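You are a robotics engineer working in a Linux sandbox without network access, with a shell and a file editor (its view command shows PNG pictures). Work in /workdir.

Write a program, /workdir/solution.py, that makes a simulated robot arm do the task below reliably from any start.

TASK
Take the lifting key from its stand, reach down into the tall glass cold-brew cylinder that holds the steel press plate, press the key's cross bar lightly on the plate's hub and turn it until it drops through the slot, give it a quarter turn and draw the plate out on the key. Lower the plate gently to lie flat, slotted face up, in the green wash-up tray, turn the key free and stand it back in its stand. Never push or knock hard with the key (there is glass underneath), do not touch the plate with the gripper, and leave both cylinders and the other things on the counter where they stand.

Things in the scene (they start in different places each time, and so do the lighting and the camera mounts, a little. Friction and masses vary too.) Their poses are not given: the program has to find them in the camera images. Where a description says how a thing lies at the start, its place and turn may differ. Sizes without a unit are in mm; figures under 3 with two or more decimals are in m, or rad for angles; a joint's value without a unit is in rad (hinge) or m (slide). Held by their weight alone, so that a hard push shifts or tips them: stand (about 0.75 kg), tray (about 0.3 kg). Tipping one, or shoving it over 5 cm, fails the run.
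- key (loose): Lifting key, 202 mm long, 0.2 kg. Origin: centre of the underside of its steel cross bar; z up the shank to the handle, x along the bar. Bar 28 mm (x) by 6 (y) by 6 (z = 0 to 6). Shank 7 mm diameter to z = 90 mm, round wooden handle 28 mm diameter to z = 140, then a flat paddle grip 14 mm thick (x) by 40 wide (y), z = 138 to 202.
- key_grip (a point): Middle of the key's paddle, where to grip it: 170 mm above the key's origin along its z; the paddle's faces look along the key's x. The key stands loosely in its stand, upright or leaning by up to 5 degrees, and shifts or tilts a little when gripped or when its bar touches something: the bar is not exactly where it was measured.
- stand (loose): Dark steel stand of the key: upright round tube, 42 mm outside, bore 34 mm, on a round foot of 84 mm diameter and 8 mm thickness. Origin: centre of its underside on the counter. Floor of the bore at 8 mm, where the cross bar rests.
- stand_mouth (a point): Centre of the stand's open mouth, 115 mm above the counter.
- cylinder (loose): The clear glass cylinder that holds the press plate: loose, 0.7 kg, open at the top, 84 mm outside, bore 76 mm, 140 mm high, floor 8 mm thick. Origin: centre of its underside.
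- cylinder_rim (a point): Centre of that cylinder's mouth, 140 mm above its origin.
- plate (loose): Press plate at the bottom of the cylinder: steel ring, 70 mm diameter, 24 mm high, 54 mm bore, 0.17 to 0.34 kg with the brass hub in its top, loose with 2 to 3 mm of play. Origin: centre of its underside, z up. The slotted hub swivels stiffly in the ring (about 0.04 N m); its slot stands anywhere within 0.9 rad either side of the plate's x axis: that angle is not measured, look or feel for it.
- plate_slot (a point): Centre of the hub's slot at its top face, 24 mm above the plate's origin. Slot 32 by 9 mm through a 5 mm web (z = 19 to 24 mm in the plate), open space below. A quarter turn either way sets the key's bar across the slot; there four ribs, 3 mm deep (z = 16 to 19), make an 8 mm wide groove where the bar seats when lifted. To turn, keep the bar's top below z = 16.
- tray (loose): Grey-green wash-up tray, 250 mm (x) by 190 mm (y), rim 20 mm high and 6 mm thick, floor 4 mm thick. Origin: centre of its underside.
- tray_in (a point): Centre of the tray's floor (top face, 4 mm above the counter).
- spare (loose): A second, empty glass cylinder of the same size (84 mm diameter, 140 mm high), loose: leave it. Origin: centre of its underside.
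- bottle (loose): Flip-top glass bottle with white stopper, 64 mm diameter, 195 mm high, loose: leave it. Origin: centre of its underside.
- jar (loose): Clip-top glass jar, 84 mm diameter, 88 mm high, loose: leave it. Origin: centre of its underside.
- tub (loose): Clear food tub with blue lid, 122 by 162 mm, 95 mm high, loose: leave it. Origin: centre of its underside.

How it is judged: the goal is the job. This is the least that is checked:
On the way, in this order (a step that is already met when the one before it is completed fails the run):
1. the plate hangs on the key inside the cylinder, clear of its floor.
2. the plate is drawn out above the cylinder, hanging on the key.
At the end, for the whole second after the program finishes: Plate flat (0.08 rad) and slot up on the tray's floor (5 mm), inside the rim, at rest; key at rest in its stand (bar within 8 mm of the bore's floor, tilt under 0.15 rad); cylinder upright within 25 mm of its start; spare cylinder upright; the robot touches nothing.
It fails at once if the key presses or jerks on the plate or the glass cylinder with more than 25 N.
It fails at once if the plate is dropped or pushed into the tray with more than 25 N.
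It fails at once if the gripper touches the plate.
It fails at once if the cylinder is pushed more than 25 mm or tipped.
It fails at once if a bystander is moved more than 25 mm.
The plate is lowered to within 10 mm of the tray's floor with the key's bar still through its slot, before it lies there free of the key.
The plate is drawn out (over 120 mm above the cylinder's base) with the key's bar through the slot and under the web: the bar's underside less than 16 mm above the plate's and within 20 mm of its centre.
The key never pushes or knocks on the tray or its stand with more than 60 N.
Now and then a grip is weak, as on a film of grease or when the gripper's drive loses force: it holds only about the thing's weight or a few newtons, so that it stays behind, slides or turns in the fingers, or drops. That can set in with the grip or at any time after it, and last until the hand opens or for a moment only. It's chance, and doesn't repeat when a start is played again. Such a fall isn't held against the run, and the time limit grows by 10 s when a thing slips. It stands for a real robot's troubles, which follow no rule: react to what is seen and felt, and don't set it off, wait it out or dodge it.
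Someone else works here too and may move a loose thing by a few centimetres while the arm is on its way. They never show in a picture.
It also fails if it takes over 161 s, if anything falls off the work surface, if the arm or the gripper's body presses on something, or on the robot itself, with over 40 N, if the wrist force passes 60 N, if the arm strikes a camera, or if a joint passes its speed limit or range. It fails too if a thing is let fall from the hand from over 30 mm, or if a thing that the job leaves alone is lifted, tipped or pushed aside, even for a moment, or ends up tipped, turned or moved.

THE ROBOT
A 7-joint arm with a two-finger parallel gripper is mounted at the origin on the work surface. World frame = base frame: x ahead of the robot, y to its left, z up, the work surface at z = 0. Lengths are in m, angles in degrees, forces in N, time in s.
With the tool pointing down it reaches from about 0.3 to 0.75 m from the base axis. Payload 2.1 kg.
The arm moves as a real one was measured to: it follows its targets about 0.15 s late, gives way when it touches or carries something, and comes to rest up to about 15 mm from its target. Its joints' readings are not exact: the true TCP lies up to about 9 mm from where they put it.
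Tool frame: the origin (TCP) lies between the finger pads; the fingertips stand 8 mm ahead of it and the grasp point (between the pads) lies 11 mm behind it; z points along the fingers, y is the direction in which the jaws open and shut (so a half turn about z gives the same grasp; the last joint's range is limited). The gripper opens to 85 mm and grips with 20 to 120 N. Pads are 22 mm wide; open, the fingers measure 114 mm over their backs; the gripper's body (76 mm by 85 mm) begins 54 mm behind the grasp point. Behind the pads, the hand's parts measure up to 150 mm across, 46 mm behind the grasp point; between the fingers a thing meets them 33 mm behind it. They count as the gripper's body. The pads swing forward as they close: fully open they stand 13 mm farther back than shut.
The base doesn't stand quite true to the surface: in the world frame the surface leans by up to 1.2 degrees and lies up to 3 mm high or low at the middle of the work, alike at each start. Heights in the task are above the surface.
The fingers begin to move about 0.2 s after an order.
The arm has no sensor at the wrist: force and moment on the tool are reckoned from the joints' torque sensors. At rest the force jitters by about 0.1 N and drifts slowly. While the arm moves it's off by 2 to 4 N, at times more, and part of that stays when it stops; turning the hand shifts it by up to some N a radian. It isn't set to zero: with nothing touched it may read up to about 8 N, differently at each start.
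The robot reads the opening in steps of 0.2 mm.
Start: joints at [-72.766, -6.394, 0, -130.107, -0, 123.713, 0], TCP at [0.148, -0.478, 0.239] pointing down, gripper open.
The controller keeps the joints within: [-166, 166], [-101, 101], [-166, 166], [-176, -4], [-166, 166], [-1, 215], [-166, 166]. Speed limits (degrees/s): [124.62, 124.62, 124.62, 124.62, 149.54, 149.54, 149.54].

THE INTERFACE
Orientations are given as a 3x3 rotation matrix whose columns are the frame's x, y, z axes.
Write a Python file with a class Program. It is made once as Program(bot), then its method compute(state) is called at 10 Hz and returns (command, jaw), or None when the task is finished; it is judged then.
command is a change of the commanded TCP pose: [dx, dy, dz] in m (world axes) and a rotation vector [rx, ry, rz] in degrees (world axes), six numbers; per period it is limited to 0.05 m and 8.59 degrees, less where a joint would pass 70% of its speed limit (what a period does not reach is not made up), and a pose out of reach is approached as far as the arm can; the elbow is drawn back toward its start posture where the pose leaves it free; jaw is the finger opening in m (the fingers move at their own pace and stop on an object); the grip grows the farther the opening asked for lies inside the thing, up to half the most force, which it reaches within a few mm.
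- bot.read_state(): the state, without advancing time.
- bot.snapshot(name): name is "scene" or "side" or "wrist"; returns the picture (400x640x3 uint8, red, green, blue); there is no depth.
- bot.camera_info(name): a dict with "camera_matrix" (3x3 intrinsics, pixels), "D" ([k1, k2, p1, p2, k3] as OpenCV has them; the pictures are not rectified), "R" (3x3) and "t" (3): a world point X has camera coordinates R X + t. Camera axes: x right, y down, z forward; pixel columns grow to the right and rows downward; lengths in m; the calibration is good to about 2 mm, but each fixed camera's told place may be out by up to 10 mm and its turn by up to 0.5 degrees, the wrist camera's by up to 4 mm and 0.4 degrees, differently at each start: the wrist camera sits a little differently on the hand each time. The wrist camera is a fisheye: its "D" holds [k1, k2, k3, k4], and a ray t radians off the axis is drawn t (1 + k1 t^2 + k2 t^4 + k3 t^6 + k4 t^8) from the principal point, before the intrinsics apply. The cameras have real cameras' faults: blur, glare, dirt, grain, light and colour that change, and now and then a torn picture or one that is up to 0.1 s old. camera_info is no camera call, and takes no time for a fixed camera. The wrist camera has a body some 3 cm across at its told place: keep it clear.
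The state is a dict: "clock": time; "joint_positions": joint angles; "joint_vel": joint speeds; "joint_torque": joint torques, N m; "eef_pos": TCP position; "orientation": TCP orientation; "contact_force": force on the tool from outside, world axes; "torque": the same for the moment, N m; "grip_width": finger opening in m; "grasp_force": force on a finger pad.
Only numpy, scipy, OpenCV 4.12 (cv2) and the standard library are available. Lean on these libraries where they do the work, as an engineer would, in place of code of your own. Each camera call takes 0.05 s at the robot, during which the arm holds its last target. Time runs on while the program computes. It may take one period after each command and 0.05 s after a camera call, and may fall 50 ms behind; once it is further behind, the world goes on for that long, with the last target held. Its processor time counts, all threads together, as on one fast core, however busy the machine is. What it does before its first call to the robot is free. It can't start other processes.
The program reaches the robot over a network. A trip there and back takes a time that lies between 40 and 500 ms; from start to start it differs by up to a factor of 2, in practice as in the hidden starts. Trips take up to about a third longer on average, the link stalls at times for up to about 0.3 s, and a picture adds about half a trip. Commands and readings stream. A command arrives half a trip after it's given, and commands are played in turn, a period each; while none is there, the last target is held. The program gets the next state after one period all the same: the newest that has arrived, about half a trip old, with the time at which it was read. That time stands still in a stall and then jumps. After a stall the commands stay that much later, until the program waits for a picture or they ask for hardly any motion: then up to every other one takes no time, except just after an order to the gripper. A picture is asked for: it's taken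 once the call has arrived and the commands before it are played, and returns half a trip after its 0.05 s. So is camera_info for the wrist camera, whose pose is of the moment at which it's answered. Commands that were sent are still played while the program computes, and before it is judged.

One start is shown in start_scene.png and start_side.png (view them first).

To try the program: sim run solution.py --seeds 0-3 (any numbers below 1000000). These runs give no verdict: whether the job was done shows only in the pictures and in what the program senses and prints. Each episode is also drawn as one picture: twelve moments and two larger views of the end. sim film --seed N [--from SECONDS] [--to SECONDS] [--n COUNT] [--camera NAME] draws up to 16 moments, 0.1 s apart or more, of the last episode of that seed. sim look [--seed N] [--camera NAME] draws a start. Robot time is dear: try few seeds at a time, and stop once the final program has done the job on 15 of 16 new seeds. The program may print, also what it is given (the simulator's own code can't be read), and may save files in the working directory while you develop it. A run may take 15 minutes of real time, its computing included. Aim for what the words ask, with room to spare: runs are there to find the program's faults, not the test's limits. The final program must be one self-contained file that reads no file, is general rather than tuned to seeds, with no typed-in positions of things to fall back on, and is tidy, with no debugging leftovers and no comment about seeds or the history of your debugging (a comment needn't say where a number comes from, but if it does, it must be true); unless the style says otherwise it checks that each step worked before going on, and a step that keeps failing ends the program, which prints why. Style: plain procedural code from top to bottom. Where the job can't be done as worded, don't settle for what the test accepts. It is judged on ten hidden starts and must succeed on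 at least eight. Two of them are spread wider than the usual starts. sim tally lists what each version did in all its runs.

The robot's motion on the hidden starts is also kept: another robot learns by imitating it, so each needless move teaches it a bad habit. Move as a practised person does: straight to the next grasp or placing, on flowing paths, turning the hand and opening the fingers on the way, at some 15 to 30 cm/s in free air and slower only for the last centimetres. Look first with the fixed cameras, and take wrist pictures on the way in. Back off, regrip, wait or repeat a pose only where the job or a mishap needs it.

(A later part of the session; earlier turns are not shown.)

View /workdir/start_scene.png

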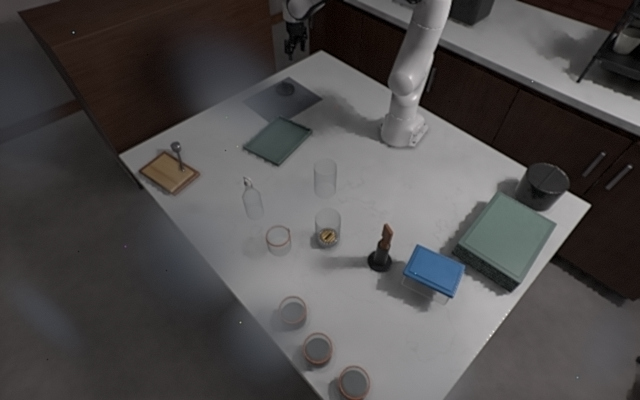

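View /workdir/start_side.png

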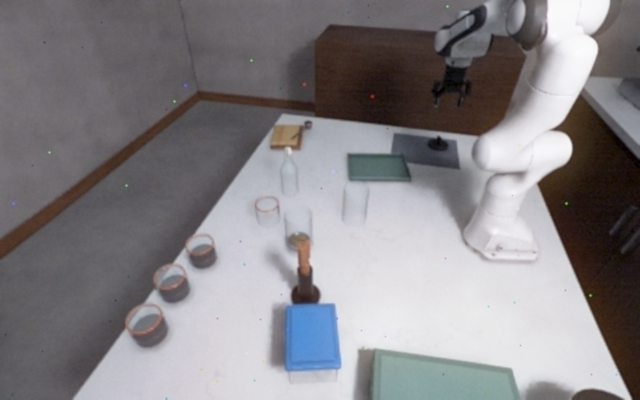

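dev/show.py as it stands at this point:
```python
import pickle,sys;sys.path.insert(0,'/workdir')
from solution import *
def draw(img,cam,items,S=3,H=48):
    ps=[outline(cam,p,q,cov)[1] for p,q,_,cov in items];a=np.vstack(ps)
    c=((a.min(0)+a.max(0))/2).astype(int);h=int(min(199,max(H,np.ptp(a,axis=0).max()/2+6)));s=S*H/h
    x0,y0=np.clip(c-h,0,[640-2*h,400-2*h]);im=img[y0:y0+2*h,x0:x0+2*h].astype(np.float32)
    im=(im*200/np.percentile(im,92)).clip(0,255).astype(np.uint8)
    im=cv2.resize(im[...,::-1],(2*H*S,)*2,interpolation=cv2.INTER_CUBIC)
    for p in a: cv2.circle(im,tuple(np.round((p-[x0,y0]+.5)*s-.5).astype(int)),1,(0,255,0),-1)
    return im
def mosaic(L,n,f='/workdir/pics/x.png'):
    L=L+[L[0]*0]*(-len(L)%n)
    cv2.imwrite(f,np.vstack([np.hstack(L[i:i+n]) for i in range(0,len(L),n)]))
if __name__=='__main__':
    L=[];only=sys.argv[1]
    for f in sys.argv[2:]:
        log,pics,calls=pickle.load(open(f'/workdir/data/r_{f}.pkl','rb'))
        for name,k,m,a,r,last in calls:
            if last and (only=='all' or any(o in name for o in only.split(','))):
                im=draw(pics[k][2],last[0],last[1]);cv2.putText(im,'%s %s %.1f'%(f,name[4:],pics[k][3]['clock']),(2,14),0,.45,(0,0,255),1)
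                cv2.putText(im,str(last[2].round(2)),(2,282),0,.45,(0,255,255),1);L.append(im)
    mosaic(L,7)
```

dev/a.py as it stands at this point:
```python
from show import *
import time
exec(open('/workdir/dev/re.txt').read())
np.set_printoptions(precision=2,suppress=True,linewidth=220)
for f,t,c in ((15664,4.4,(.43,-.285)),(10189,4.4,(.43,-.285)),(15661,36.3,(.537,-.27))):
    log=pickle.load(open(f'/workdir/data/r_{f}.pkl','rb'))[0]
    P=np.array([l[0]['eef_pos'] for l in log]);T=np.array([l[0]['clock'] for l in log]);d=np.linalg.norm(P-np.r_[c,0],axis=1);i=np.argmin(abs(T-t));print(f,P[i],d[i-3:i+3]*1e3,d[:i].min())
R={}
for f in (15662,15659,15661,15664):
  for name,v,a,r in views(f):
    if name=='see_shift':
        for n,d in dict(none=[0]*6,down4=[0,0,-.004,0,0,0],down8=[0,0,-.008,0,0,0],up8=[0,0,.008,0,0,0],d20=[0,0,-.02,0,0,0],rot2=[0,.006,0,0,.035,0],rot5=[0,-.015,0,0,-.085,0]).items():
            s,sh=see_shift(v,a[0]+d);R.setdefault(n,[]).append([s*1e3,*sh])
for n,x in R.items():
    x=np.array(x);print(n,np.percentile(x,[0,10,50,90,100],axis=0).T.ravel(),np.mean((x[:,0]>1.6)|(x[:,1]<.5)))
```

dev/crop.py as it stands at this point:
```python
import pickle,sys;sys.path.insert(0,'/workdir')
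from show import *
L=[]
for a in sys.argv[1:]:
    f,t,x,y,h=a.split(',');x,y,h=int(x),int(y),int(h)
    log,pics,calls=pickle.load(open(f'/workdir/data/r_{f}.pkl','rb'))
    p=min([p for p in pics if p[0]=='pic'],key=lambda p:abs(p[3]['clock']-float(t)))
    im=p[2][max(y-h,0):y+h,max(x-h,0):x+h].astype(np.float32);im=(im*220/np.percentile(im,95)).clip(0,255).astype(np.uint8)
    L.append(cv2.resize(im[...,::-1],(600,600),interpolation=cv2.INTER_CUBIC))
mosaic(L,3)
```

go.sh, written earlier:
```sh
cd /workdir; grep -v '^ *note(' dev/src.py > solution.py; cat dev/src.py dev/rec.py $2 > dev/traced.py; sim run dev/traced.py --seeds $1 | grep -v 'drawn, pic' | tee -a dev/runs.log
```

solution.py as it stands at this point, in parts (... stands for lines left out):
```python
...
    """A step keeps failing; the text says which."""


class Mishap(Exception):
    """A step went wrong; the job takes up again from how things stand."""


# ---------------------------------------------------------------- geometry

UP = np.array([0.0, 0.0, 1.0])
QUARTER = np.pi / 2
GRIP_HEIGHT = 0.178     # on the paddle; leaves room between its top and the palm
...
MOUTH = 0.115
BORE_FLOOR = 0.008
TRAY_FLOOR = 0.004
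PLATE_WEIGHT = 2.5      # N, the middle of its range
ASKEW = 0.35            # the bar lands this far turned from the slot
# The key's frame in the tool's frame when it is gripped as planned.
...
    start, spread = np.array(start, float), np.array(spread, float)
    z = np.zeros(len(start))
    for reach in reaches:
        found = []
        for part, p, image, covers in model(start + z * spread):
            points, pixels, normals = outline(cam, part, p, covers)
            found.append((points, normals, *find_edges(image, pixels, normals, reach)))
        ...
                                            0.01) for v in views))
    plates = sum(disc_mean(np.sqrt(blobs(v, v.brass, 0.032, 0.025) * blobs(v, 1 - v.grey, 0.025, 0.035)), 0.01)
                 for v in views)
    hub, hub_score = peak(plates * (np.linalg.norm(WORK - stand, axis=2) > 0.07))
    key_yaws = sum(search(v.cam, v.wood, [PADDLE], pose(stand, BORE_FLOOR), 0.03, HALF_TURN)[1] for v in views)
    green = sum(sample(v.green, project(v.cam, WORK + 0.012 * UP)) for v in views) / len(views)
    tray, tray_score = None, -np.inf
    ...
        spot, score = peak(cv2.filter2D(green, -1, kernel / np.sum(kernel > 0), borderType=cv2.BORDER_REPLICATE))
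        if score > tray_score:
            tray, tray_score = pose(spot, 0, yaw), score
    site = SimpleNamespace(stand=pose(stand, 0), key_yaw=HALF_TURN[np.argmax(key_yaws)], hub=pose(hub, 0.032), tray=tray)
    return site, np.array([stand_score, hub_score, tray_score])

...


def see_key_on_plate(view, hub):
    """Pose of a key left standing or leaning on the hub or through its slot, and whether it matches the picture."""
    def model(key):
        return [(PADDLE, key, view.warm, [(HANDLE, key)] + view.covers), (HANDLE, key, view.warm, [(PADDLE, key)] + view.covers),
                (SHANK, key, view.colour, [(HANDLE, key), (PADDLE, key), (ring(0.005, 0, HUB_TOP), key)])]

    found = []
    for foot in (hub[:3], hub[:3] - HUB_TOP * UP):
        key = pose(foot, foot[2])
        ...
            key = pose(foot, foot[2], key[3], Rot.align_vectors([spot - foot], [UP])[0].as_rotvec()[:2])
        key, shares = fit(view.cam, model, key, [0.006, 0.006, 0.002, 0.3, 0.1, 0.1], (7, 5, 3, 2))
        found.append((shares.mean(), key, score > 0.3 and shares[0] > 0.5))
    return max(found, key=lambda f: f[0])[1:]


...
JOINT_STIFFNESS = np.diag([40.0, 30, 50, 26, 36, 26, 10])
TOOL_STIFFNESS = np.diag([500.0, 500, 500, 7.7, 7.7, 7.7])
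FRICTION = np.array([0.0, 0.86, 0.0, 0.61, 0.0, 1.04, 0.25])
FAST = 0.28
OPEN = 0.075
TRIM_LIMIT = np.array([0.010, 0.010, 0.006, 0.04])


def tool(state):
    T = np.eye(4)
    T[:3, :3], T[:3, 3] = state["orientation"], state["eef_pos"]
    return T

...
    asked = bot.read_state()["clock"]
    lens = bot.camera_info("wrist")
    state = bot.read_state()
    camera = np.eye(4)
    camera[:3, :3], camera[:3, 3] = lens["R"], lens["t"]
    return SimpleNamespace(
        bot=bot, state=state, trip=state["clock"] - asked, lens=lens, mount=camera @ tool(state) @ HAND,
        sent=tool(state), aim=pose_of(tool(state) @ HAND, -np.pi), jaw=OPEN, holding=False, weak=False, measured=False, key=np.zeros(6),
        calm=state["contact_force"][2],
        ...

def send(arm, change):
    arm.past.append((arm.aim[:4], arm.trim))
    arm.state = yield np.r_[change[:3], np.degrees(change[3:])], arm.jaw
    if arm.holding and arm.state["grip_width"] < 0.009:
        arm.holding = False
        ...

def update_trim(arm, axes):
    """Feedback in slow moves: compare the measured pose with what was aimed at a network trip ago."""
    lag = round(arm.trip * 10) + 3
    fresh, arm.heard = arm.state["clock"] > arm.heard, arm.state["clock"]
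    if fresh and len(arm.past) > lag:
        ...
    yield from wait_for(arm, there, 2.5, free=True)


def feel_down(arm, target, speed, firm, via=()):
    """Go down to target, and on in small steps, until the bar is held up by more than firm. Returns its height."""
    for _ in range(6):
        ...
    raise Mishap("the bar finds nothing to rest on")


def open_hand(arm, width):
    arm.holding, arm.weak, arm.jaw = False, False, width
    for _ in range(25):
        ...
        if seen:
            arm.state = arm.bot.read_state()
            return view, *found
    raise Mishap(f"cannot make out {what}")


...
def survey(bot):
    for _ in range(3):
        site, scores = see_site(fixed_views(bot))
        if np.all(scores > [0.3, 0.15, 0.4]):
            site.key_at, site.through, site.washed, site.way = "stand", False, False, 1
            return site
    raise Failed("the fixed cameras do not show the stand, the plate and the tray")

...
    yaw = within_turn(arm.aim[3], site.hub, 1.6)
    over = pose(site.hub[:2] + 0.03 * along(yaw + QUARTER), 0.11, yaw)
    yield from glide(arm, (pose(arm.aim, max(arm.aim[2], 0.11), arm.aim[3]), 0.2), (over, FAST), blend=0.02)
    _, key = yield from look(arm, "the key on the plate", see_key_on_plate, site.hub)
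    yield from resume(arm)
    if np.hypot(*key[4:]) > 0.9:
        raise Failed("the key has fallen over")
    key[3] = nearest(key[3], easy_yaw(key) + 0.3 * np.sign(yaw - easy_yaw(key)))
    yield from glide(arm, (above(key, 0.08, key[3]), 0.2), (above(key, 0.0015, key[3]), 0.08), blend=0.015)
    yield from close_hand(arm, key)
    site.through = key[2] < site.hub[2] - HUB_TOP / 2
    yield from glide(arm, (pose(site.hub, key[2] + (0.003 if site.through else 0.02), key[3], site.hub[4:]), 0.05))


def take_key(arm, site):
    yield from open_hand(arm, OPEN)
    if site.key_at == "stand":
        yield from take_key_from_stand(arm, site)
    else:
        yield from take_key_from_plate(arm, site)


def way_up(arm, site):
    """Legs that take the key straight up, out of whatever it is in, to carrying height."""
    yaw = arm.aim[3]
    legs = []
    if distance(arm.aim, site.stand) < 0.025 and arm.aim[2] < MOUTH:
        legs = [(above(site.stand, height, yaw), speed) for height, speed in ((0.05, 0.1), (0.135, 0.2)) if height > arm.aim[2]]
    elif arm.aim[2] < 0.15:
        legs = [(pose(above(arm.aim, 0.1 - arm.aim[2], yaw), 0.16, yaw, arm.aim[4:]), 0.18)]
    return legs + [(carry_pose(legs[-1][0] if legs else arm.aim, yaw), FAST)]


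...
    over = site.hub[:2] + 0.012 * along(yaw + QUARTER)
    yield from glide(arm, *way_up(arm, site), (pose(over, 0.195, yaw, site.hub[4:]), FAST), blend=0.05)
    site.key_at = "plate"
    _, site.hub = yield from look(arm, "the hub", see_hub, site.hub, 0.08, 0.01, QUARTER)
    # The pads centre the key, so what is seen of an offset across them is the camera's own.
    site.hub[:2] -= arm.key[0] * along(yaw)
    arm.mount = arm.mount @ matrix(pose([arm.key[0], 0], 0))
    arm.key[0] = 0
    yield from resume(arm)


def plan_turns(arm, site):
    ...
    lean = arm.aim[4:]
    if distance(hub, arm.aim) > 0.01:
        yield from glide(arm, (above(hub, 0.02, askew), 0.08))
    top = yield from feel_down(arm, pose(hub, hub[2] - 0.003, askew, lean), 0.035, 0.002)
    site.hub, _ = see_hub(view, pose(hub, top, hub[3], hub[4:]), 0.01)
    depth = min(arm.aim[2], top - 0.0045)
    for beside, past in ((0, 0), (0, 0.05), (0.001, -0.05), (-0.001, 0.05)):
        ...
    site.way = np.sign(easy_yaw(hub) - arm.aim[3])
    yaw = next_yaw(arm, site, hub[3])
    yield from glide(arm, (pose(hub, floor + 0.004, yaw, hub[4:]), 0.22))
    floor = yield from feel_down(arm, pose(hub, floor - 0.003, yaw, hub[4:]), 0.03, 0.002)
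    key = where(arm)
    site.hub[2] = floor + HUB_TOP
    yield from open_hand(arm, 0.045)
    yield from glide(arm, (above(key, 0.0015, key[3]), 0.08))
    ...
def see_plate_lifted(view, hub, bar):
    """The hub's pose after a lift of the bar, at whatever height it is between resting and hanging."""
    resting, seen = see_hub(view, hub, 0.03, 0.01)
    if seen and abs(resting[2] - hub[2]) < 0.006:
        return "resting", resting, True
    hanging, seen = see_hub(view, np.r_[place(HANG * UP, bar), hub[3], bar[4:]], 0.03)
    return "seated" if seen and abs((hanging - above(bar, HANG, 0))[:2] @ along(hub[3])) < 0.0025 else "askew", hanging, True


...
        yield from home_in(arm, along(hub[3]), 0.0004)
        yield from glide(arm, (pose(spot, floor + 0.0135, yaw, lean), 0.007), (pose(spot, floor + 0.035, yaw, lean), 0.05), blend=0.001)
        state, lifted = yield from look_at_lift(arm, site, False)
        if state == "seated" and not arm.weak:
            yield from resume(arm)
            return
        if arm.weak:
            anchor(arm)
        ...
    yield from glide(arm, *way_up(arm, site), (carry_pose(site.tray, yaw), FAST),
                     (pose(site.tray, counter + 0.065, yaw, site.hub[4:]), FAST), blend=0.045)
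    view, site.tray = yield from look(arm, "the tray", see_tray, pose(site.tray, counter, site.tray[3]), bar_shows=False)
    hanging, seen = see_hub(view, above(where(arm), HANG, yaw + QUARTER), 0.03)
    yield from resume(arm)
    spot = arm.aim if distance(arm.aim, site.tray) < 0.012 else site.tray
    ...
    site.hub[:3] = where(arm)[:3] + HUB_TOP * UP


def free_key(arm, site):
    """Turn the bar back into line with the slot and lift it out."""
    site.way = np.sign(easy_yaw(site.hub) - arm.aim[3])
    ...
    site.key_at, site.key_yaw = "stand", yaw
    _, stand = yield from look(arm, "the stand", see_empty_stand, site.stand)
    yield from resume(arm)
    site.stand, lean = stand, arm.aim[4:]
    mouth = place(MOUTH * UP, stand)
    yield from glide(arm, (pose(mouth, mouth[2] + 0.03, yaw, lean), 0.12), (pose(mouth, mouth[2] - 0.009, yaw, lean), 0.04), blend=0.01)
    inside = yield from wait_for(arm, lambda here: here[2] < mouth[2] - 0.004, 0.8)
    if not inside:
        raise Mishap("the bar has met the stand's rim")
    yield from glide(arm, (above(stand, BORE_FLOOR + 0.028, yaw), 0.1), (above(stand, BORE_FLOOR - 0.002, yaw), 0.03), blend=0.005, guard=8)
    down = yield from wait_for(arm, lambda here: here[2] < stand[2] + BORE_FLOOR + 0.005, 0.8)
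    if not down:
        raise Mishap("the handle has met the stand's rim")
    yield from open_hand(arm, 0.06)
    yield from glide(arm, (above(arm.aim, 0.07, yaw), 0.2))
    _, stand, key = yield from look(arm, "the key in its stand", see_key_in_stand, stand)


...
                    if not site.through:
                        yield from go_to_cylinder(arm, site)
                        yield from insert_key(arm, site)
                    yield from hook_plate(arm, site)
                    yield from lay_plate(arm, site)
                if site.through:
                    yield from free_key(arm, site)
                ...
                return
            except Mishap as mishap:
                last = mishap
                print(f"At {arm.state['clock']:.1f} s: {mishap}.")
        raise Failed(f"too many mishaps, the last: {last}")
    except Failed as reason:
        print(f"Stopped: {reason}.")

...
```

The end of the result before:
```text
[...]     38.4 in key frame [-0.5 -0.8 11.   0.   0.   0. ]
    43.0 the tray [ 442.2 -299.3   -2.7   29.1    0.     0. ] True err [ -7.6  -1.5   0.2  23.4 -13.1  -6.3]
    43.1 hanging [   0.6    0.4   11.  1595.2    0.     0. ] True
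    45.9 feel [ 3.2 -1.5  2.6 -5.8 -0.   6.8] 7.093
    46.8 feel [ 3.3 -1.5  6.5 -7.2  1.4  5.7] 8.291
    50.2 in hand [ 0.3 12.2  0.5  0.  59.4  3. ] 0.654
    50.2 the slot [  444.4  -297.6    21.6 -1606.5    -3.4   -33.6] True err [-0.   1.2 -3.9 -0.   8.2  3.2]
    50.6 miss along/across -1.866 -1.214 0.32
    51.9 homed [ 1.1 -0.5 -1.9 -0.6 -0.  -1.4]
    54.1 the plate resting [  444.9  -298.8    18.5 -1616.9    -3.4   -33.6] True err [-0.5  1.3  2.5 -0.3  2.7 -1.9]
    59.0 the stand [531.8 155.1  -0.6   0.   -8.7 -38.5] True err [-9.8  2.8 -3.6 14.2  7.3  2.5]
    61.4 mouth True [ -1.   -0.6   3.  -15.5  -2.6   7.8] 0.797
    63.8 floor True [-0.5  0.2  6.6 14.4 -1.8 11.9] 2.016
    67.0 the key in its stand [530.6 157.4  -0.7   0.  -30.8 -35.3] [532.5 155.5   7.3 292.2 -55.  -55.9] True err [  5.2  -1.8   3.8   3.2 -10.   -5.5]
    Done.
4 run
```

```bash
cd /workdir; cat > dev/a.py <<'E'
from show import *
np.set_printoptions(precision=1,suppress=True,linewidth=220)
A=[];Y=[];L=[];H=[]
for f in (15662,15659,15661,15664,21259,21256,21258,21261):
    log,pics,calls=pickle.load(open(f'/workdir/data/r_{f}.pkl','rb'))
    hubs=[c for c in calls if c[0]=='see_hub']
    a,b,t=hubs[0],hubs[1],hubs[2]
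    H.append(t[4][0][:3])
    L+= [np.r_[c[4][0][:2],c[4][0][4:]] for c in calls if c[0] in('see_key_in_stand','see_empty_stand') and c[4][0][5]<0]
    if not a[4][1]: continue
    kx=[c for c in calls if c[0]=='see_key_in_hand'][0][4][0][0]
    ha,hb=a[2]['hand'],b[2]['hand'];z=t[4][0][2]
    def at(c):
        C=-c[2]['cam']['R'].T@c[2]['cam']['t'];p=c[4][0][:3];return (C+(p-C)*(z-C[2])/(p[2]-C[2]))[:2]
    d=at(b)-(at(a)-kx*ha[:2,0]);dz=ha[2,3]-hb[2,3];print(f,d*1e3,dz,(hb-ha)[:2,1])
    A.append(np.c_[np.eye(2)*dz,(hb-ha)[:2,1],(hb-ha)[:2,0]]);Y.append(d)
print(np.linalg.lstsq(np.vstack(A),np.hstack(Y),rcond=None)[0]*1e3)
L=np.array(L);print(L.mean(0)*1e3,L.std(0)*1e3,np.linalg.lstsq(np.c_[L[:,:2]-L[:,:2].mean(0),np.ones(len(L))],L[:,2:],rcond=None)[0]*1e3)
E
python3 dev/a.py; python3 dev/crop.py 21261,30.5,305,185,38 21261,38.3,305,185,38 21258,34.5,305,185,38 21258,52,305,185,38 21256,29.2,305,185,38 15664,31.6,305,185,38
```

View /workdir/pics/x.png

```text
15662 [-3.5  2.3] 0.1469098949237043 [ 0.2 -0.3]
15661 [-5.2  1. ] 0.1410787033723478 [-1.  -0.2]
15664 [-2.3  3.3] 0.13956405732692576 [ 1.3 -0.4]
21259 [-2.8  4.4] 0.14804070634256128 [ 1.  -0.2]
21256 [-1.6  2.4] 0.14615068121461142 [-0.7  0.1]
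21258 [ 0.5 -1.1] 0.14364465199807708 [ 0.5 -1.9]
21261 [-1.9  1.6] 0.13894697642523757 [ 0.5 -0.7]
[-22.8  16.3   1.2  -1.1]
[566.5 126.2  -8.8 -35.6] [ 87.1 120.    8.5   4.7] [[ 30.6  -7.9]
 [-10.  -25.3]
 [ -8.8 -35.6]]
```

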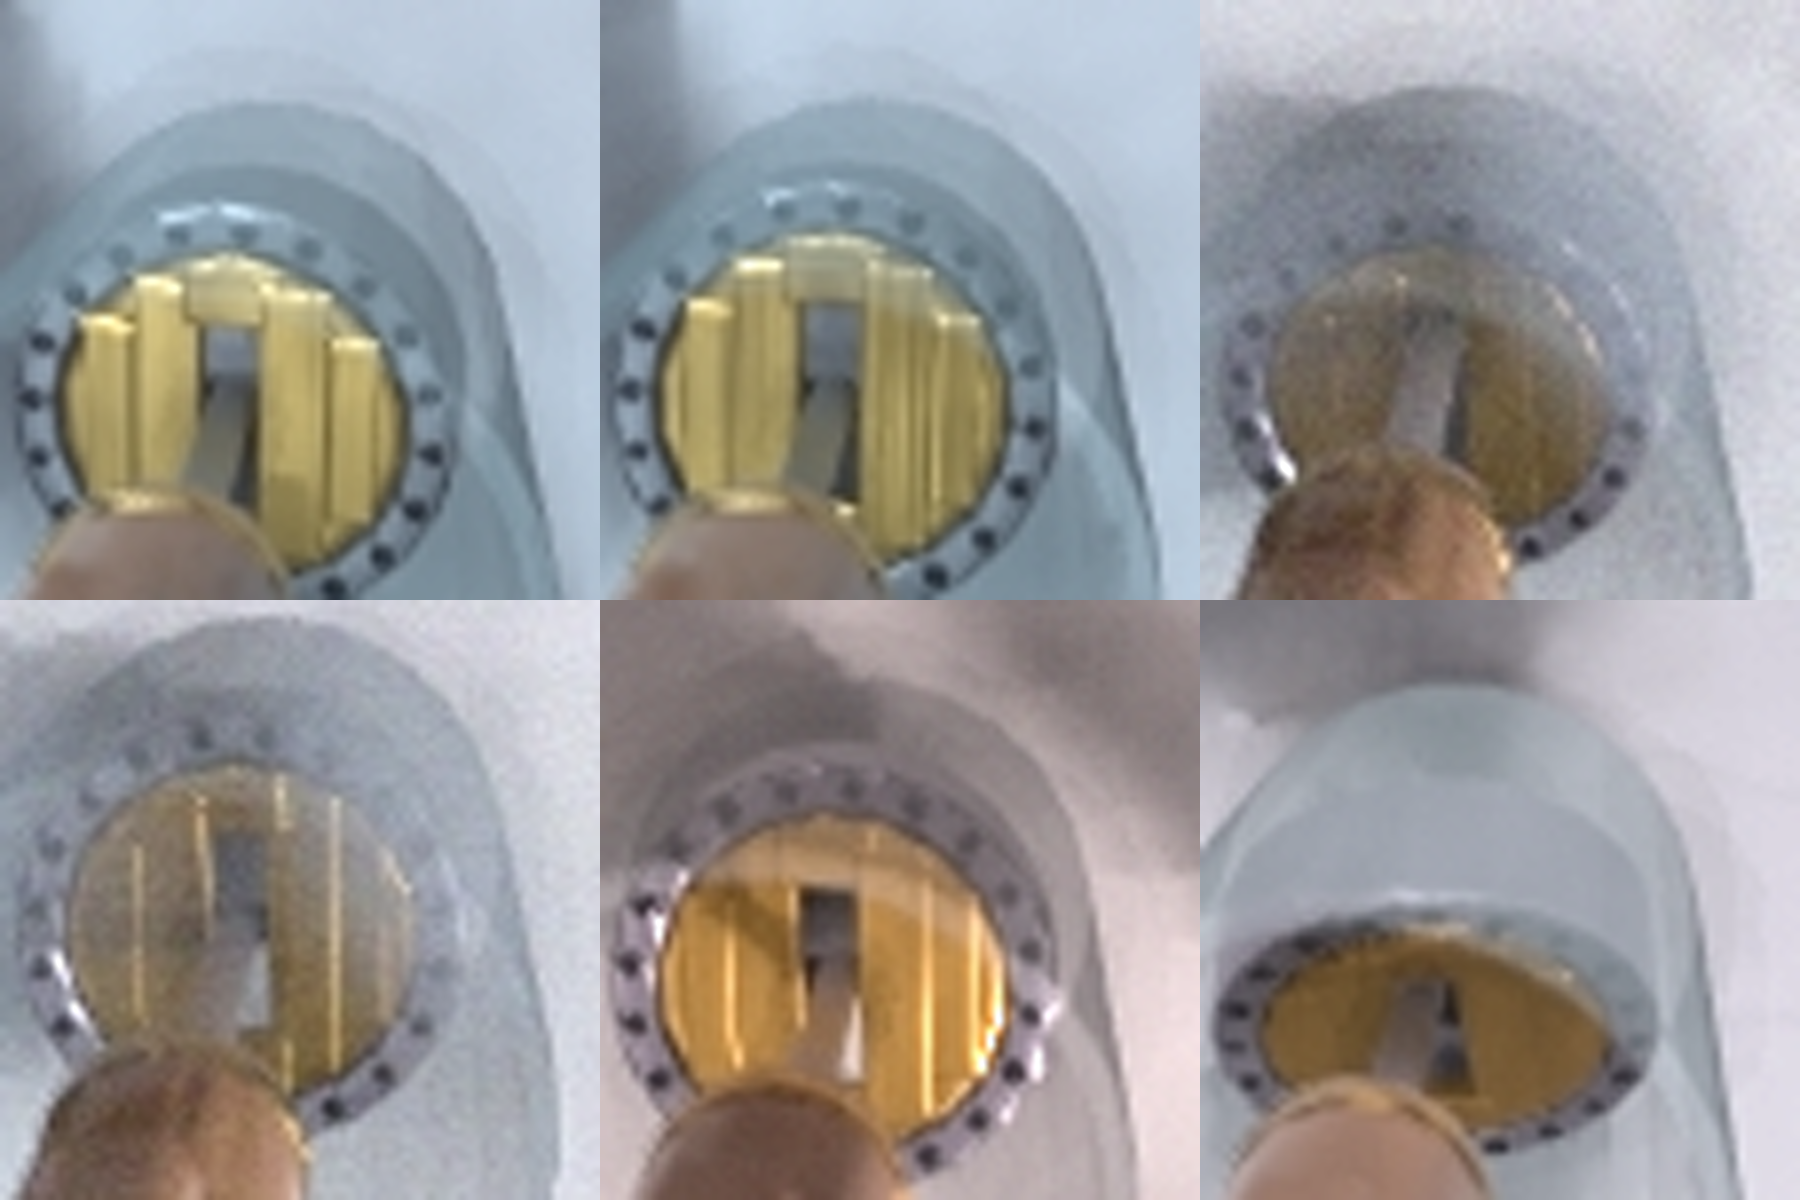

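```bash
cd /workdir; python3 - <<'E'
s=open('dev/src.py').read()
def rep(a,b):
    global s
    assert s.count(a)==1,(s.count(a),a)
    s=s.replace(a,b)
def cut(a,b,new):
    global s
    i=s.index(a);j=s.index(b,i);s=s[:i]+new+s[j:]
rep("FAST = 0.28\n","# The hand's true tilt differs from the joints' reading by this; measured from wrist pictures taken at two heights.\nTILT_ERROR = Rot.from_rotvec([0.015, 0.018, 0]).as_matrix()\nFAST = 0.28\n")
rep('= state["orientation"], state["eef_pos"]','= TILT_ERROR @ state["orientation"], state["eef_pos"]')
rep("np.degrees(change[3:])], arm.jaw","np.degrees(TILT_ERROR.T @ change[3:])], arm.jaw")
rep('''    camera = np.eye(4)
    camera[:3, :3], camera[:3, 3] = lens["R"], lens["t"]
''','''    mount = np.eye(4)
    mount[:3, :3], mount[:3, 3] = lens["R"] @ state["orientation"], lens["R"] @ state["eef_pos"] + lens["t"]
''')
rep("mount=camera @ tool(state) @ HAND","mount=mount @ HAND")
rep("round(arm.trip * 10) + 3","round(arm.trip * 10) + 4")
cut("def feel_down","def open_hand",'''def feel_down(arm, target, speed, via=(), unloading=0.0):
    """Go down to target, and on in small steps, until the bar rests on something. Returns its height.

    unloading is a weight that leaves the key on the way and is not to be taken for the touch."""
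    for _ in range(6):
        yield from glide(arm, *via, (target, speed), blend=0.005)
        yield from settle(arm)
        note(arm, "feel", where(arm) - arm.aim, arm.state["contact_force"][2] - arm.calm)
        held_up, push = where(arm)[2] - arm.aim[2], arm.state["contact_force"][2] - arm.calm
        if held_up > 0.0025 + 0.0012 * unloading or (held_up > 0.0015 and push > 3.5 + unloading):
            return where(arm)[2]
        target, via = target - [0, 0, 0.004, 0, 0, 0], ()
    raise Mishap("the bar finds nothing to rest on")


''')
rep("PLATE_WEIGHT = 2.5      # N, the middle of its range","PLATE_WEIGHT = (1.7, 3.3)    # N, least and most")
rep("""    top = yield from feel_down(arm, pose(hub, hub[2] - 0.003, askew, lean), 0.035, 0.002)
""","""    top = yield from feel_down(arm, pose(hub, hub[2] - 0.002, askew, lean), 0.035)
    if abs(top - hub[2] - 0.002) > 0.007:
        raise Mishap("the bar does not rest at the hub's height")
""")
rep("0.03, 0.002)\n    key = where","0.03)\n    key = where")
rep("abs(resting[2] - hub[2]) < 0.006","abs(resting[2] - hub[2]) < 0.01")
rep("along(hub[3])) < 0.0025 else","along(hub[3])) < 0.0022 else")
rep('''        if state == "seated" and not arm.weak:
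''','''        if state == "seated" and not arm.weak:
            site.hooked = True
''')
cut("    hanging, seen = see_hub(view, above(where","def free_key",'''    hanging, _ = see_hub(view, above(where(arm), HANG, yaw + QUARTER), 0.03)
    note(arm, "hanging", hanging - where(arm))
    yield from resume(arm)
    spot = arm.aim if distance(arm.aim, site.tray) < 0.012 else site.tray
    floor, lean = (site.tray[2] + counter) / 2 + TRAY_FLOOR, arm.aim[4:]
    yield from feel_down(arm, pose(spot, floor - 0.007, yaw, lean), 0.035, [(pose(spot, floor + 0.035, yaw, lean), 0.12)],
                         max(PLATE_WEIGHT))
    add_weight(arm, -np.mean(PLATE_WEIGHT))
    site.hub = np.r_[where(arm)[:3] + HUB_TOP * UP, hanging[3], site.hub[4:]]
    site.hooked, site.washed = False, True


''')
rep('''    yield from glide(arm, (above(stand, BORE_FLOOR + 0.028, yaw), 0.1), (above(stand, BORE_FLOOR - 0.002, yaw), 0.03), blend=0.005, guard=8)
''','''    # The key never hangs quite along the bore: centre the handle, as far as the bar has room.
    axis = (tool(arm.state) @ HAND @ matrix(arm.key))[:3, 2]
    sideways = np.array([along(yaw), along(yaw + QUARTER)])
    shift = np.clip(sideways @ (matrix(stand)[:2, 2] - axis[:2]) * 0.09, [-0.0015, -0.004], [0.0015, 0.004]) @ sideways
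    spots = [np.r_[place((BORE_FLOOR + height) * UP, stand) + np.r_[shift, 0], yaw, lean] for height in (0.03, -0.002)]
    yield from glide(arm, (spots[0], 0.1), (spots[1], 0.03), blend=0.005, guard=8)
''')
rep("    site.stand, lean = stand, arm.aim[4:]\n    mouth = place(MOUTH * UP, stand)\n","""    mouth, lean = place(MOUTH * UP, stand), arm.aim[4:]
    site.stand = stand = above(np.r_[mouth, 0, (stand[4:] + site.stand[4:]) / 2], -MOUTH, 0)
""")
rep("    _, stand, key = yield from look(arm, \"the key in its stand\", see_key_in_stand, stand)","    yield from look(arm, \"the key in its stand\", see_key_in_stand, stand)")
rep("""                    yield from hook_plate(arm, site)
""","""                    if not site.hooked:
                        yield from hook_plate(arm, site)
""")
rep("""            site.key_at, site.through, site.washed, site.way = "stand", False, False, 1
""","""            site.key_at, site.searches, site.way = "stand", 0, 1
            site.through = site.hooked = site.washed = False
""")
rep("[0.3, 0.15, 0.4]","[0.25, 0.08, 0.3]")
cut("def take_key(arm","def way_up",'''def take_key(arm, site):
    """Take the key from where it was last; if it is not there, the next try looks in the other place."""
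    if site.hooked and distance(where(arm), site.tray) < 0.1:
        site.hub[:2], site.hub[2], site.washed = where(arm)[:2], site.hub[2] - BORE_FLOOR + TRAY_FLOOR, True
    site.hooked = False
    yield from settle(arm, played=not site.through)
    yield from open_hand(arm, OPEN)
    try:
        yield from (take_key_from_stand if site.key_at == "stand" else take_key_from_plate)(arm, site)
    except Unseen:
        site.key_at, site.searches = "plate" if site.key_at == "stand" else "stand", site.searches + 1
        if site.searches > 2:
            raise Failed("the key stands neither in its stand nor on the plate")
        raise


''')
rep("    yield from settle(arm, played=not site.through)\n","")
rep('''                print(f"At {arm.state['clock']:.1f} s: {mishap}.")
''','''                print(f"At {arm.state['clock']:.1f} s: {mishap}.")
                yield from settle(arm)
''')
rep("class Mishap(Exception):\n    \"\"\"A step went wrong; the job takes up again from how things stand.\"\"\"\n","class Mishap(Exception):\n    \"\"\"A step went wrong; the job takes up again from how things stand.\"\"\"\n\n\nclass Unseen(Mishap):\n    \"\"\"The wrist camera does not show what was looked for.\"\"\"\n")
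rep('raise Mishap(f"cannot make out','raise Unseen(f"cannot make out')
rep('''    _, key = yield from look(arm, "the key on the plate", see_key_on_plate, site.hub)
''','''    _, site.hub, key = yield from look(arm, "the key on the plate", see_key_on_plate, site.hub)
''')
rep('''    """Pose of a key left standing or leaning on the hub or through its slot, and whether it matches the picture."""''','''    """Poses of the hub and of a key left leaning on it or through its slot, and whether the key matches the picture."""''')
rep('''    found = []
    for foot in''','''    hub = pose(best_match(view.cam, view.brass, [HUB], hub, 0.06, [hub[3]])[0], hub[2], hub[3], hub[4:])
    found = []
    for foot in''')
rep("return max(found, key=lambda f: f[0])[1:]","return hub, *max(found, key=lambda f: f[0])[1:]")
rep("""    site.through = key[2] < site.hub[2] - HUB_TOP / 2
""","""    site.through = key[2] < site.hub[2] - HUB_TOP / 2
    site.way = np.sign(easy_yaw(key) - key[3])
""")
rep('''    _, site.hub = yield from look(arm, "the hub", see_hub, site.hub, 0.08, 0.01, QUARTER)
''','''    try:
        _, site.hub = yield from look(arm, "the hub", see_hub, site.hub, 0.08, 0.01, QUARTER)
    except Unseen:
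        site.hubs = np.roll(site.hubs, -1, axis=0)
        site.hub[:2] = site.hubs[0]
        raise
''')
rep('''    hub, hub_score = peak(plates * (np.linalg.norm(WORK - stand, axis=2) > 0.07))
''','''    plates *= np.linalg.norm(WORK - stand, axis=2) > 0.07
    hub, hub_score = peak(plates)
    runner_up, _ = peak(plates * (np.linalg.norm(WORK - hub, axis=2) > 0.09))
''')
rep("hub=pose(hub, 0.032), tray=tray)","tray=tray,\n                           hub=pose(hub, BORE_FLOOR + HUB_TOP), hubs=np.array([hub[:2], hub[:2], runner_up[:2]]))")
open('dev/src.py','w').write(s)
E
bash dev/go.sh 4,8,9,10
```

```text
seed 4: ran (62.41 s, 2.92 s of it while the program computed)
  peaks (forces smoothed over 0.04 s; joint_speed as a share of its limit): {'wrist_N': 6.74, 'joint_speed': 0.57}
  printed:
    /workdir/data/r_26696.pkl
    7.5 the key in its stand [672.5  79.7  -3.2   0.  -11.1 -16.3] [671.5  83.1   4.8 405.5  12.  -15. ] True err [  7.3  -1.6  -4.2 -23.7   1.2 -18.7]
    10.2 grip [ -5.8  -1.4  -0.1 -17.3 -10.7  18.1] 0.013 58.619
    13.7 in hand [-1.9  0.6  1.4  0.  -2.8 12. ] 0.864
    13.7 the hub [  504.8    64.2    19.5 -1064.1   -11.1   -16.3] True err [ -1.3  -2.5   3.6   7.7 -13.9   8.9]
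    17.1 the hub [  506.3    65.6    22.7 -1037.2   -11.1   -16.3] True err [  3.1   2.5  -2.  -11.4   9.6   3.7]
    18.9 feel [ 0.1  1.2  5.2  1.2  0.7 -2.6] 4.08
    21.1 dropped True [-0.5 -0.2  2.3  0.6  1.7 -7.4] 0.578
    24.6 the slot [  503.8    68.8    25.9 -1019.7   -11.1   -16.3] True err [ -0.3   0.4  -1.   -2.3   5.5 -11. ]
    25.1 miss along/across -2.793 0.319 -87.581
    28.7 homed [-0.8  0.3  1.9  4.  -2.3 12.5]
    31.3 the plate seated [  505.6    68.7    42.9 -1013.5     0.2    -5.4] True err [ 1.4 -0.3 -5.   2.1 -3.7 18.2]
    31.3 in key frame [ 0.5  0.1 11.   0.   0.   0. ]
    36.6 the tray [ 530.7 -420.5   -5.9   15.6    0.     0. ] True err [  0.8   7.5  -2.   -9.2   9.  -13.9]
    36.9 hanging [  -1.6    0.5   11.  1595.6    0.     0. ]
    39.6 feel [ 3.2  0.   5.3 -0.5  9.3 -3. ] 7.641
    43.0 the slot [ 531.4 -420.3   20.3  956.6  -11.1  -16.3] True err [-1.9 -3.3 -3.7  3.8 -8.4  7.6]
    43.3 miss along/across 2.572 2.537 179.419
    45.5 homed [ 1.6  0.   0.6 -5.5 14.1 -6.7]
    47.6 the plate resting [ 530.3 -421.5   17.   954.6  -11.1  -16.3] True err [-1.4  2.1  1.8  4.3 16.  -8.4]
    52.6 the stand [669.9  78.6  -2.4   0.    0.6 -13.2] True err [-6.9 -1.8 -4.1 -2.5 -3.7  4.9]
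    55.0 mouth True [  0.5  -4.3   1.6   1.7 -12.2   3.3] 0.747
    57.4 floor True [  0.4  -0.3   5.6   1.  -18.6   0.5] -1.237
    60.3 the key in its stand [670.1  80.7  -2.4   0.  -17.1 -11.4] [671.   77.6   5.6 110.2 -53.5 -27.2] True err [ 3.5 -0.9  3.7 -2.7 -4.1 -2.4]
    Done.
seed 8: ran (67.63 s, 2.23 s of it while the program computed)
  peaks (forces smoothed over 0.04 s; joint_speed as a share of its limit): {'wrist_N': 6.19, 'joint_speed': 0.44}; upsets: ['tray was moved 16 mm at 43.9 s']
  printed:
    /workdir/data/r_26693.pkl
    8.0 the key in its stand [533.6 286.6  -2.1   0.   10.7 -13.6] [ 532.   284.5    5.9 2539.7   -4.5   -4.2] True err [  7.4   6.3  -4.2 -19.4  23.1 -18.2]
    11.0 grip [ -0.5  -2.9   0.5   1.9 -19.   23.7] 0.013 58.123
    14.4 in hand [-0.7  7.   1.6  0.  48.  12. ] 0.962
    14.4 the hub [  450.    170.7    21.  -1366.5    10.7   -13.6] True err [ -3.8   4.4   4.7  -7.   -4.6 -18.9]
    17.1 the hub [  449.    168.3    26.  -1388.6    10.7   -13.6] True err [ 1.2  0.3 -2.7 -0.4  1.1  6.3]
    18.9 feel [-0.   1.4  4.5 -0.1  1.4 -1.3] 3.924
    22.0 dropped False [-0.3 -1.7  3.8 -3.2 -4.4  6.4] -0.402
    23.2 the hub [  448.2   167.2    28.5 -1388.7    10.7   -13.6] True err [-0.6 -1.1  3.7 -1.8 -4.6  6.5]
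    25.5 dropped False [-0.4 -0.6  3.7 -4.3 -5.7  6.4] -0.362
    26.6 the hub [  447.5   167.     28.5 -1438.1    10.7   -13.6] True err [-0.6 -0.2  3.7 -3.4 -5.7  6.4]
    27.8 dropped True [-1.9  0.   2.5 -5.5 -4.8  7.4] -0.052
    31.4 the slot [  444.2   165.8    28.5 -1352.8    10.7   -13.6] True err [ -4.8  -1.7  -0.1   4.1 -12.   24.5]
    31.6 miss along/across -0.113 1.577 94.664
    34.6 homed [  4.    1.2   0.9   3.2   4.4 -13.2]
    37.0 the plate seated [  444.2   165.9    49.2 -1355.9     6.2    -3.3] True err [ -1.3  -0.8  -1.3   3.6   6.4 -20.6]
    37.2 in key frame [-1.3 -0.6 11.   0.   0.   0. ]
    42.3 in hand [ 1.3 10.   2.8  0.  77.5  4.3] 0.879
    42.3 the tray [ 406.3 -312.3   -2.7 2922.6    0.     0. ] True err [ -1.3   6.   -1.   13.7   7.1 -15.7]
    42.5 hanging [   0.3    0.3   11.  1566.5    0.     0. ]
    45.1 feel [ 2.6 -2.3  2.8 -0.3  0.8  6.6] 8.772
    48.4 the slot [  410.5  -311.1    20.7 -1357.     10.7   -13.6] True err [  2.8   3.6  -2.4 -12.5  34.2  -3.2]
    48.5 miss along/across -0.146 -1.182 -0.307
    50.7 homed [ 1.  -0.7  0.9 -0.3 -2.2 -5.4]
    52.9 the plate resting [  409.5  -311.2    19.1 -1388.9    10.7   -13.6] True err [ -1.4   1.7   1.3   0.8  -3.9 -11. ]
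    58.2 the stand [540.  280.3  -0.6   0.   13.7 -25.6] True err [ -4.7  -8.1  -5.    2.5 -27.6  -4.9]
    60.5 mouth True [  0.7  -2.1   2.5 -10.4  -2.9   4. ] 0.937
    63.0 floor True [ 0.5 -0.5  4.8 -5.1 -8.2  1.1] 1.234
    65.9 the key in its stand [538.3 281.6  -0.3   0.   -2.7 -24.6] [541.4 277.8   7.7 483.7 -44.6 -64.1] True err [ 5.1 -1.2  3.9 26.1 -6.4 -5.2]
    Done.
seed 9: ran (58.95 s, 3.16 s of it while the program computed)
  peaks (forces smoothed over 0.04 s; joint_speed as a share of its limit): {'wrist_N': 9.06, 'joint_speed': 0.42}; upsets: ['tray was moved 22 mm at 35.8 s']
  printed:
    /workdir/data/r_26695.pkl
    6.6 the key in its stand [424.9  20.4  -2.7   0.    8.6 -10.6] [425.   20.1   5.3  64.6   8.6 -12. ] False err [ 1.   0.9 -3.3 -8.8  9.  -1.6]
    7.9 the key in its stand [424.6  19.   -2.7   0.    5.9 -10.5] [424.7  18.7   5.3  64.6   6.2 -11.3] False err [ 1.   2.2 -3.  -5.6 13.  -1.7]
    9.0 the key in its stand [424.7  18.9  -2.9   0.    5.9 -10.7] [424.7  18.7   5.1  64.2   6.2 -11.3] True err [ 0.9  2.4 -3.  -0.8 14.  -1.3]
    11.4 grip [-0.8 -0.4 -0.  -1.9 -1.7  6.1] 0.013 58.25
    14.5 in hand [ -0.9   0.8  -0.8   0.  -20.3  -2.1] 0.889
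    14.5 the hub [ 524.9  -59.2   24.8 1145.1    5.9  -10.7] True err [-3.   3.9 -1.3  0.1  2.2 -2.2]
    18.1 in hand [ -0.4   1.5  -2.1   0.  -19.6   4.7] 0.785
    18.1 the hub [  528.2   -56.     26.7 -2006.6     5.9   -10.7] True err [ 1.3 -0.8  0.9  2.7 -3.2  7.5]
    19.9 feel [ 0.7 -1.6  5.3 -1.6 -1.  -2.8] 1.447
    21.8 dropped True [ 0.4  0.5  2.1 10.6  0.1  6.8] -4.456
    25.0 the slot [  526.9   -56.1    30.  -1983.2     5.9   -10.7] True err [-0.5  0.  -0.2  2.  -2.   8.5]
    25.2 miss along/across 0.276 0.135 91.065
    27.9 homed [ 0.7  0.1  0.5  0.6 -0.   0.5]
    30.2 the plate seated [  526.6   -56.4    51.2 -1988.9     0.4     2.4] True err [-1.4  0.2 -0.7 -0.2 -0.4 -2.9]
    30.3 in key frame [-1.1  0.1 11.   0.   0.   0. ]
    34.3 the tray [ 568.4 -318.7   -6.1  155.2    0.     0. ] True err [-11.3  -4.2  -1.9   9.8 -23.7  12. ]
    34.6 hanging [   0.7   -0.3   11.  1560.     0.     0. ]
    37.0 feel [ 2.2 -0.7  9.1  2.7  1.5  1.2] 9.366
    40.2 in hand [ 0.6  4.2 -1.8  0.  10.6 -7.1] 0.686
    40.2 the slot [  570.4  -319.1    26.  -2008.6     5.9   -10.7] True err [  1.    0.2  -3.7 -12.5  23.4  -7.8]
    40.5 miss along/across 0.399 -1.215 -0.709
    43.1 homed [  1.2  -1.4   0.6   0.6 -13.4   6.4]
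    45.1 in hand [ -0.2   1.   -0.6   0.  -18.6   2.1] 0.79
    45.1 the plate resting [  570.8  -320.5    22.  -2027.7     5.9   -10.7] True err [ -3.8   0.7   1.7  -4.7 -18.5   6.6]
    49.6 in hand [  0.3   2.1  -2.2   0.  -11.5  -3. ] 0.771
    49.6 the stand [427.1  22.7  -2.1   0.   16.4 -13.6] True err [-5.5  3.8 -3.5 26.5 -2.3  2.5]
    52.0 mouth True [  0.1   2.7   3.9 -11.1   9.9   3.7] 1.21
    54.4 floor True [ 0.5 -1.1  4.  -0.3  9.1  3.3] 1.672
    57.0 the key in its stand [428.   20.5  -3.7   0.   20.  -16.1] [427.2  26.8   4.3   5.5  78.8 -14.4] True err [ 2.8  0.6  4.8 -1.3  0.9 -1.5]
    Done.
seed 10: ran (105.07 s, 12.65 s of it while the program computed)
  peaks (forces smoothed over 0.04 s; joint_speed as a share of its limit): {'wrist_N': 26.9, 'joint_speed': 0.41}
  printed:
    /workdir/data/r_26698.pkl
    8.0 the key in its stand [513.3 170.5  -4.9   0.    7.  -22.7] [510.7 167.3   3.1 188.6 -23.2  -7.5] True err [-0.2  3.1 -3.  -6.6 16.8  1.5]
    10.9 grip [-2.9 -1.1  0.4 -0.5 -3.9  7.7] 0.013 58.103
    14.5 in hand [ 1.7 10.3  0.2  0.  42.2  7.2] 0.77
    14.5 the hub [502.1   2.8  20.4 328.9   7.  -22.7] True err [-9.3 15.3  1.1 -5.   2.2  2.8]
    19.9 the hub [  497.9    -4.8    21.8 -2902.2     7.    -22.7] True err [ -0.5   0.1  -1.6   7.  -16.2   5.8]
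    21.8 feel [ 0.4  0.5  5.8 -5.2  4.9 -0.2] 5.746
    24.6 dropped False [ 2.2  0.2  5.9  2.6  9.2 -4.4] 2.494
    25.7 the hub [  499.     -3.6    25.7 -2868.2     7.    -22.7] True err [ 0.1 -0.4  5.9  3.1  9.4 -3.6]
    28.1 dropped False [ 0.4  0.2  5.9  2.2 10.7 -5.3] 2.563
    29.3 the hub [  499.4    -3.6    25.7 -2750.6     7.    -22.7] True err [ 0.4  0.2  5.9  2.8 10.7 -5.3]
    31.5 dropped False [-0.4  0.   5.8  2.8 11.  -5.3] 3.401
    32.7 the hub [  499.4    -3.8    25.7 -2787.3     7.    -22.7] True err [-0.3 -0.1  5.8  2.5 11.  -5. ]
    34.9 dropped False [ 0.2  0.2  5.6  3.8 11.5 -5.4] 2.852
    36.0 the hub [  499.6    -3.5    25.7 -2728.6     7.    -22.7] True err [ 0.1  0.3  5.6  4.  11.5 -5.4]
    At 36.1 s: the bar does not drop through the slot.
    39.5 the hub [  497.7    -6.5    17.9 -2807.      7.    -22.7] True err [-6.9 -2.9 -2.4 -3.1  1.2  2.1]
    42.1 the hub [  497.6    -5.1    20.6 -2766.6     7.    -22.7] True err [ 0.2  0.9  1.3  3.   0.7 -1. ]
    43.9 feel [ 0.3 -0.9  6.6 -0.8 -0.1 -1.7] 4.646
    45.7 dropped True [  1.5   0.4   4.5 -98.9   0.7  -6. ] -0.505
    49.1 the slot [  501.      0.8    25.2 -2803.9     7.    -22.7] True err [ 1.7  5.8  2.2 -7.1 26.4 -1.7]
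    49.3 miss along/across -0.843 1.557 -92.244
    52.2 homed [ 0.6 -0.6 -0.1 -7.  -0.9 -2. ]
    54.6 the plate seated [  500.2     0.3    46.6 -2800.7    34.4   -28.7] True err [-1.2  0.7 -0.6 -4.8  0.3 -3.3]
    54.7 in key frame [ 0.9  0.2 11.   0.   0.   0. ]
    58.7 the tray [ 387.7 -173.9  -26.  3029.3    0.     0. ] True err [ -8.4  -2.7  -1.  -13.6 -12.  -11.3]
    58.9 hanging [  -1.5   -1.1   11.  1579.2    0.     0. ]
    61.7 feel [ 6.6 -2.   6.9  9.4 -4.7  0.4] 9.941
    65.0 the slot [ 380.6 -171.5   11.5  411.7    7.   -22.7] True err [ -2.9   3.   -4.4 -12.   -2.7  24.4]
    65.2 miss along/across -9.334 5.621 185.519
    68.1 homed [ 0.3  1.9  1.1 12.5  7.3 -7.9]
    70.3 in hand [ 0.9 13.   1.4  0.  42.9 14.3] 0.884
    70.3 the plate askew [ 383.3 -168.8   39.2  535.7    2.4  -18.3] True err [ 0.1 -2.3  0.7 -3.6 10.3 -8.9]
    The grip is weak: taking a fresh one.
    73.1 feel [  4.8  -5.5  23.7  -5.  -15.  -19.4] 26.317
    At 75.2 s: something is in the way.
    78.1 the key on the plate [ 364.3 -168.5   32.2  411.7    7.   -22.7] [ 362.5 -165.2   32.5 3434.7 -444.2 -254.6] False err [ -0.7   6.2 -16.8  -4.5  27.4  24.3]
    81.2 the key on the plate [ 364.3 -168.5   32.2  411.7    7.   -22.7] [ 363.2 -164.6   32.5 3432.5 -438.4 -255. ] False err [ -0.7   6.2 -16.8  -4.2  27.5  24.4]
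    84.1 the key on the plate [ 364.3 -168.5   32.2  411.7    7.   -22.7] [ 361.9 -166.6   32.6 3438.8 -452.  -250.4] False err [ -0.7   6.2 -16.8  -3.9  27.5  24.4]
    At 84.1 s: cannot make out the key on the plate.
    90.2 the key in its stand [604.6 273.4  -4.6   0.   68.6 -69.8] [ 611.6  281.1    3.4 2363.3  141.4 -136.2] False err [-3.  -1.9 -0.3 -3.2  3.7 -0.2]
    91.4 the key in its stand [604.3 273.6  -4.9   0.   69.1 -68.9] [ 611.4  281.4    3.1 2450.2  142.8 -136.2] False err [-3.1 -1.7 -0.3 -2.6  3.7 -0.3]
    92.8 the key in its stand [606.5 276.7  -4.6   0.   73.2 -74.3] [ 614.   285.3    3.4 2344.5  154.6 -144.9] False err [-3.1 -1.7 -0.3 -2.5  3.8 -0.3]
    At 92.8 s: cannot make out the key in its stand.
    96.6 the key on the plate [ 366.6 -169.9   32.2  411.7    7.   -22.7] [ 361.4 -173.2   32.4 3323.5 -252.7 -400.2] False err [  0.   -2.8   3.5 -21.1  -9.2  -2.6]
    99.4 the key on the plate [ 365.  -168.4   32.2  411.7    7.   -22.7] [ 359.1 -170.8   32.5 3306.4 -231.1 -386.5] False err [ -1.   -5.7   3.9 -19.  -17.3  -0.6]
    102.1 the key on the plate [ 364.9 -168.4   32.2  411.7    7.   -22.7] [ 360.2 -172.    32.2 3321.  -244.  -397.4] False err [ -2.2  -8.3   4.1 -16.9 -24.8   1.7]
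    Stopped: the key stands neither in its stand nor on the plate.
4 run
```

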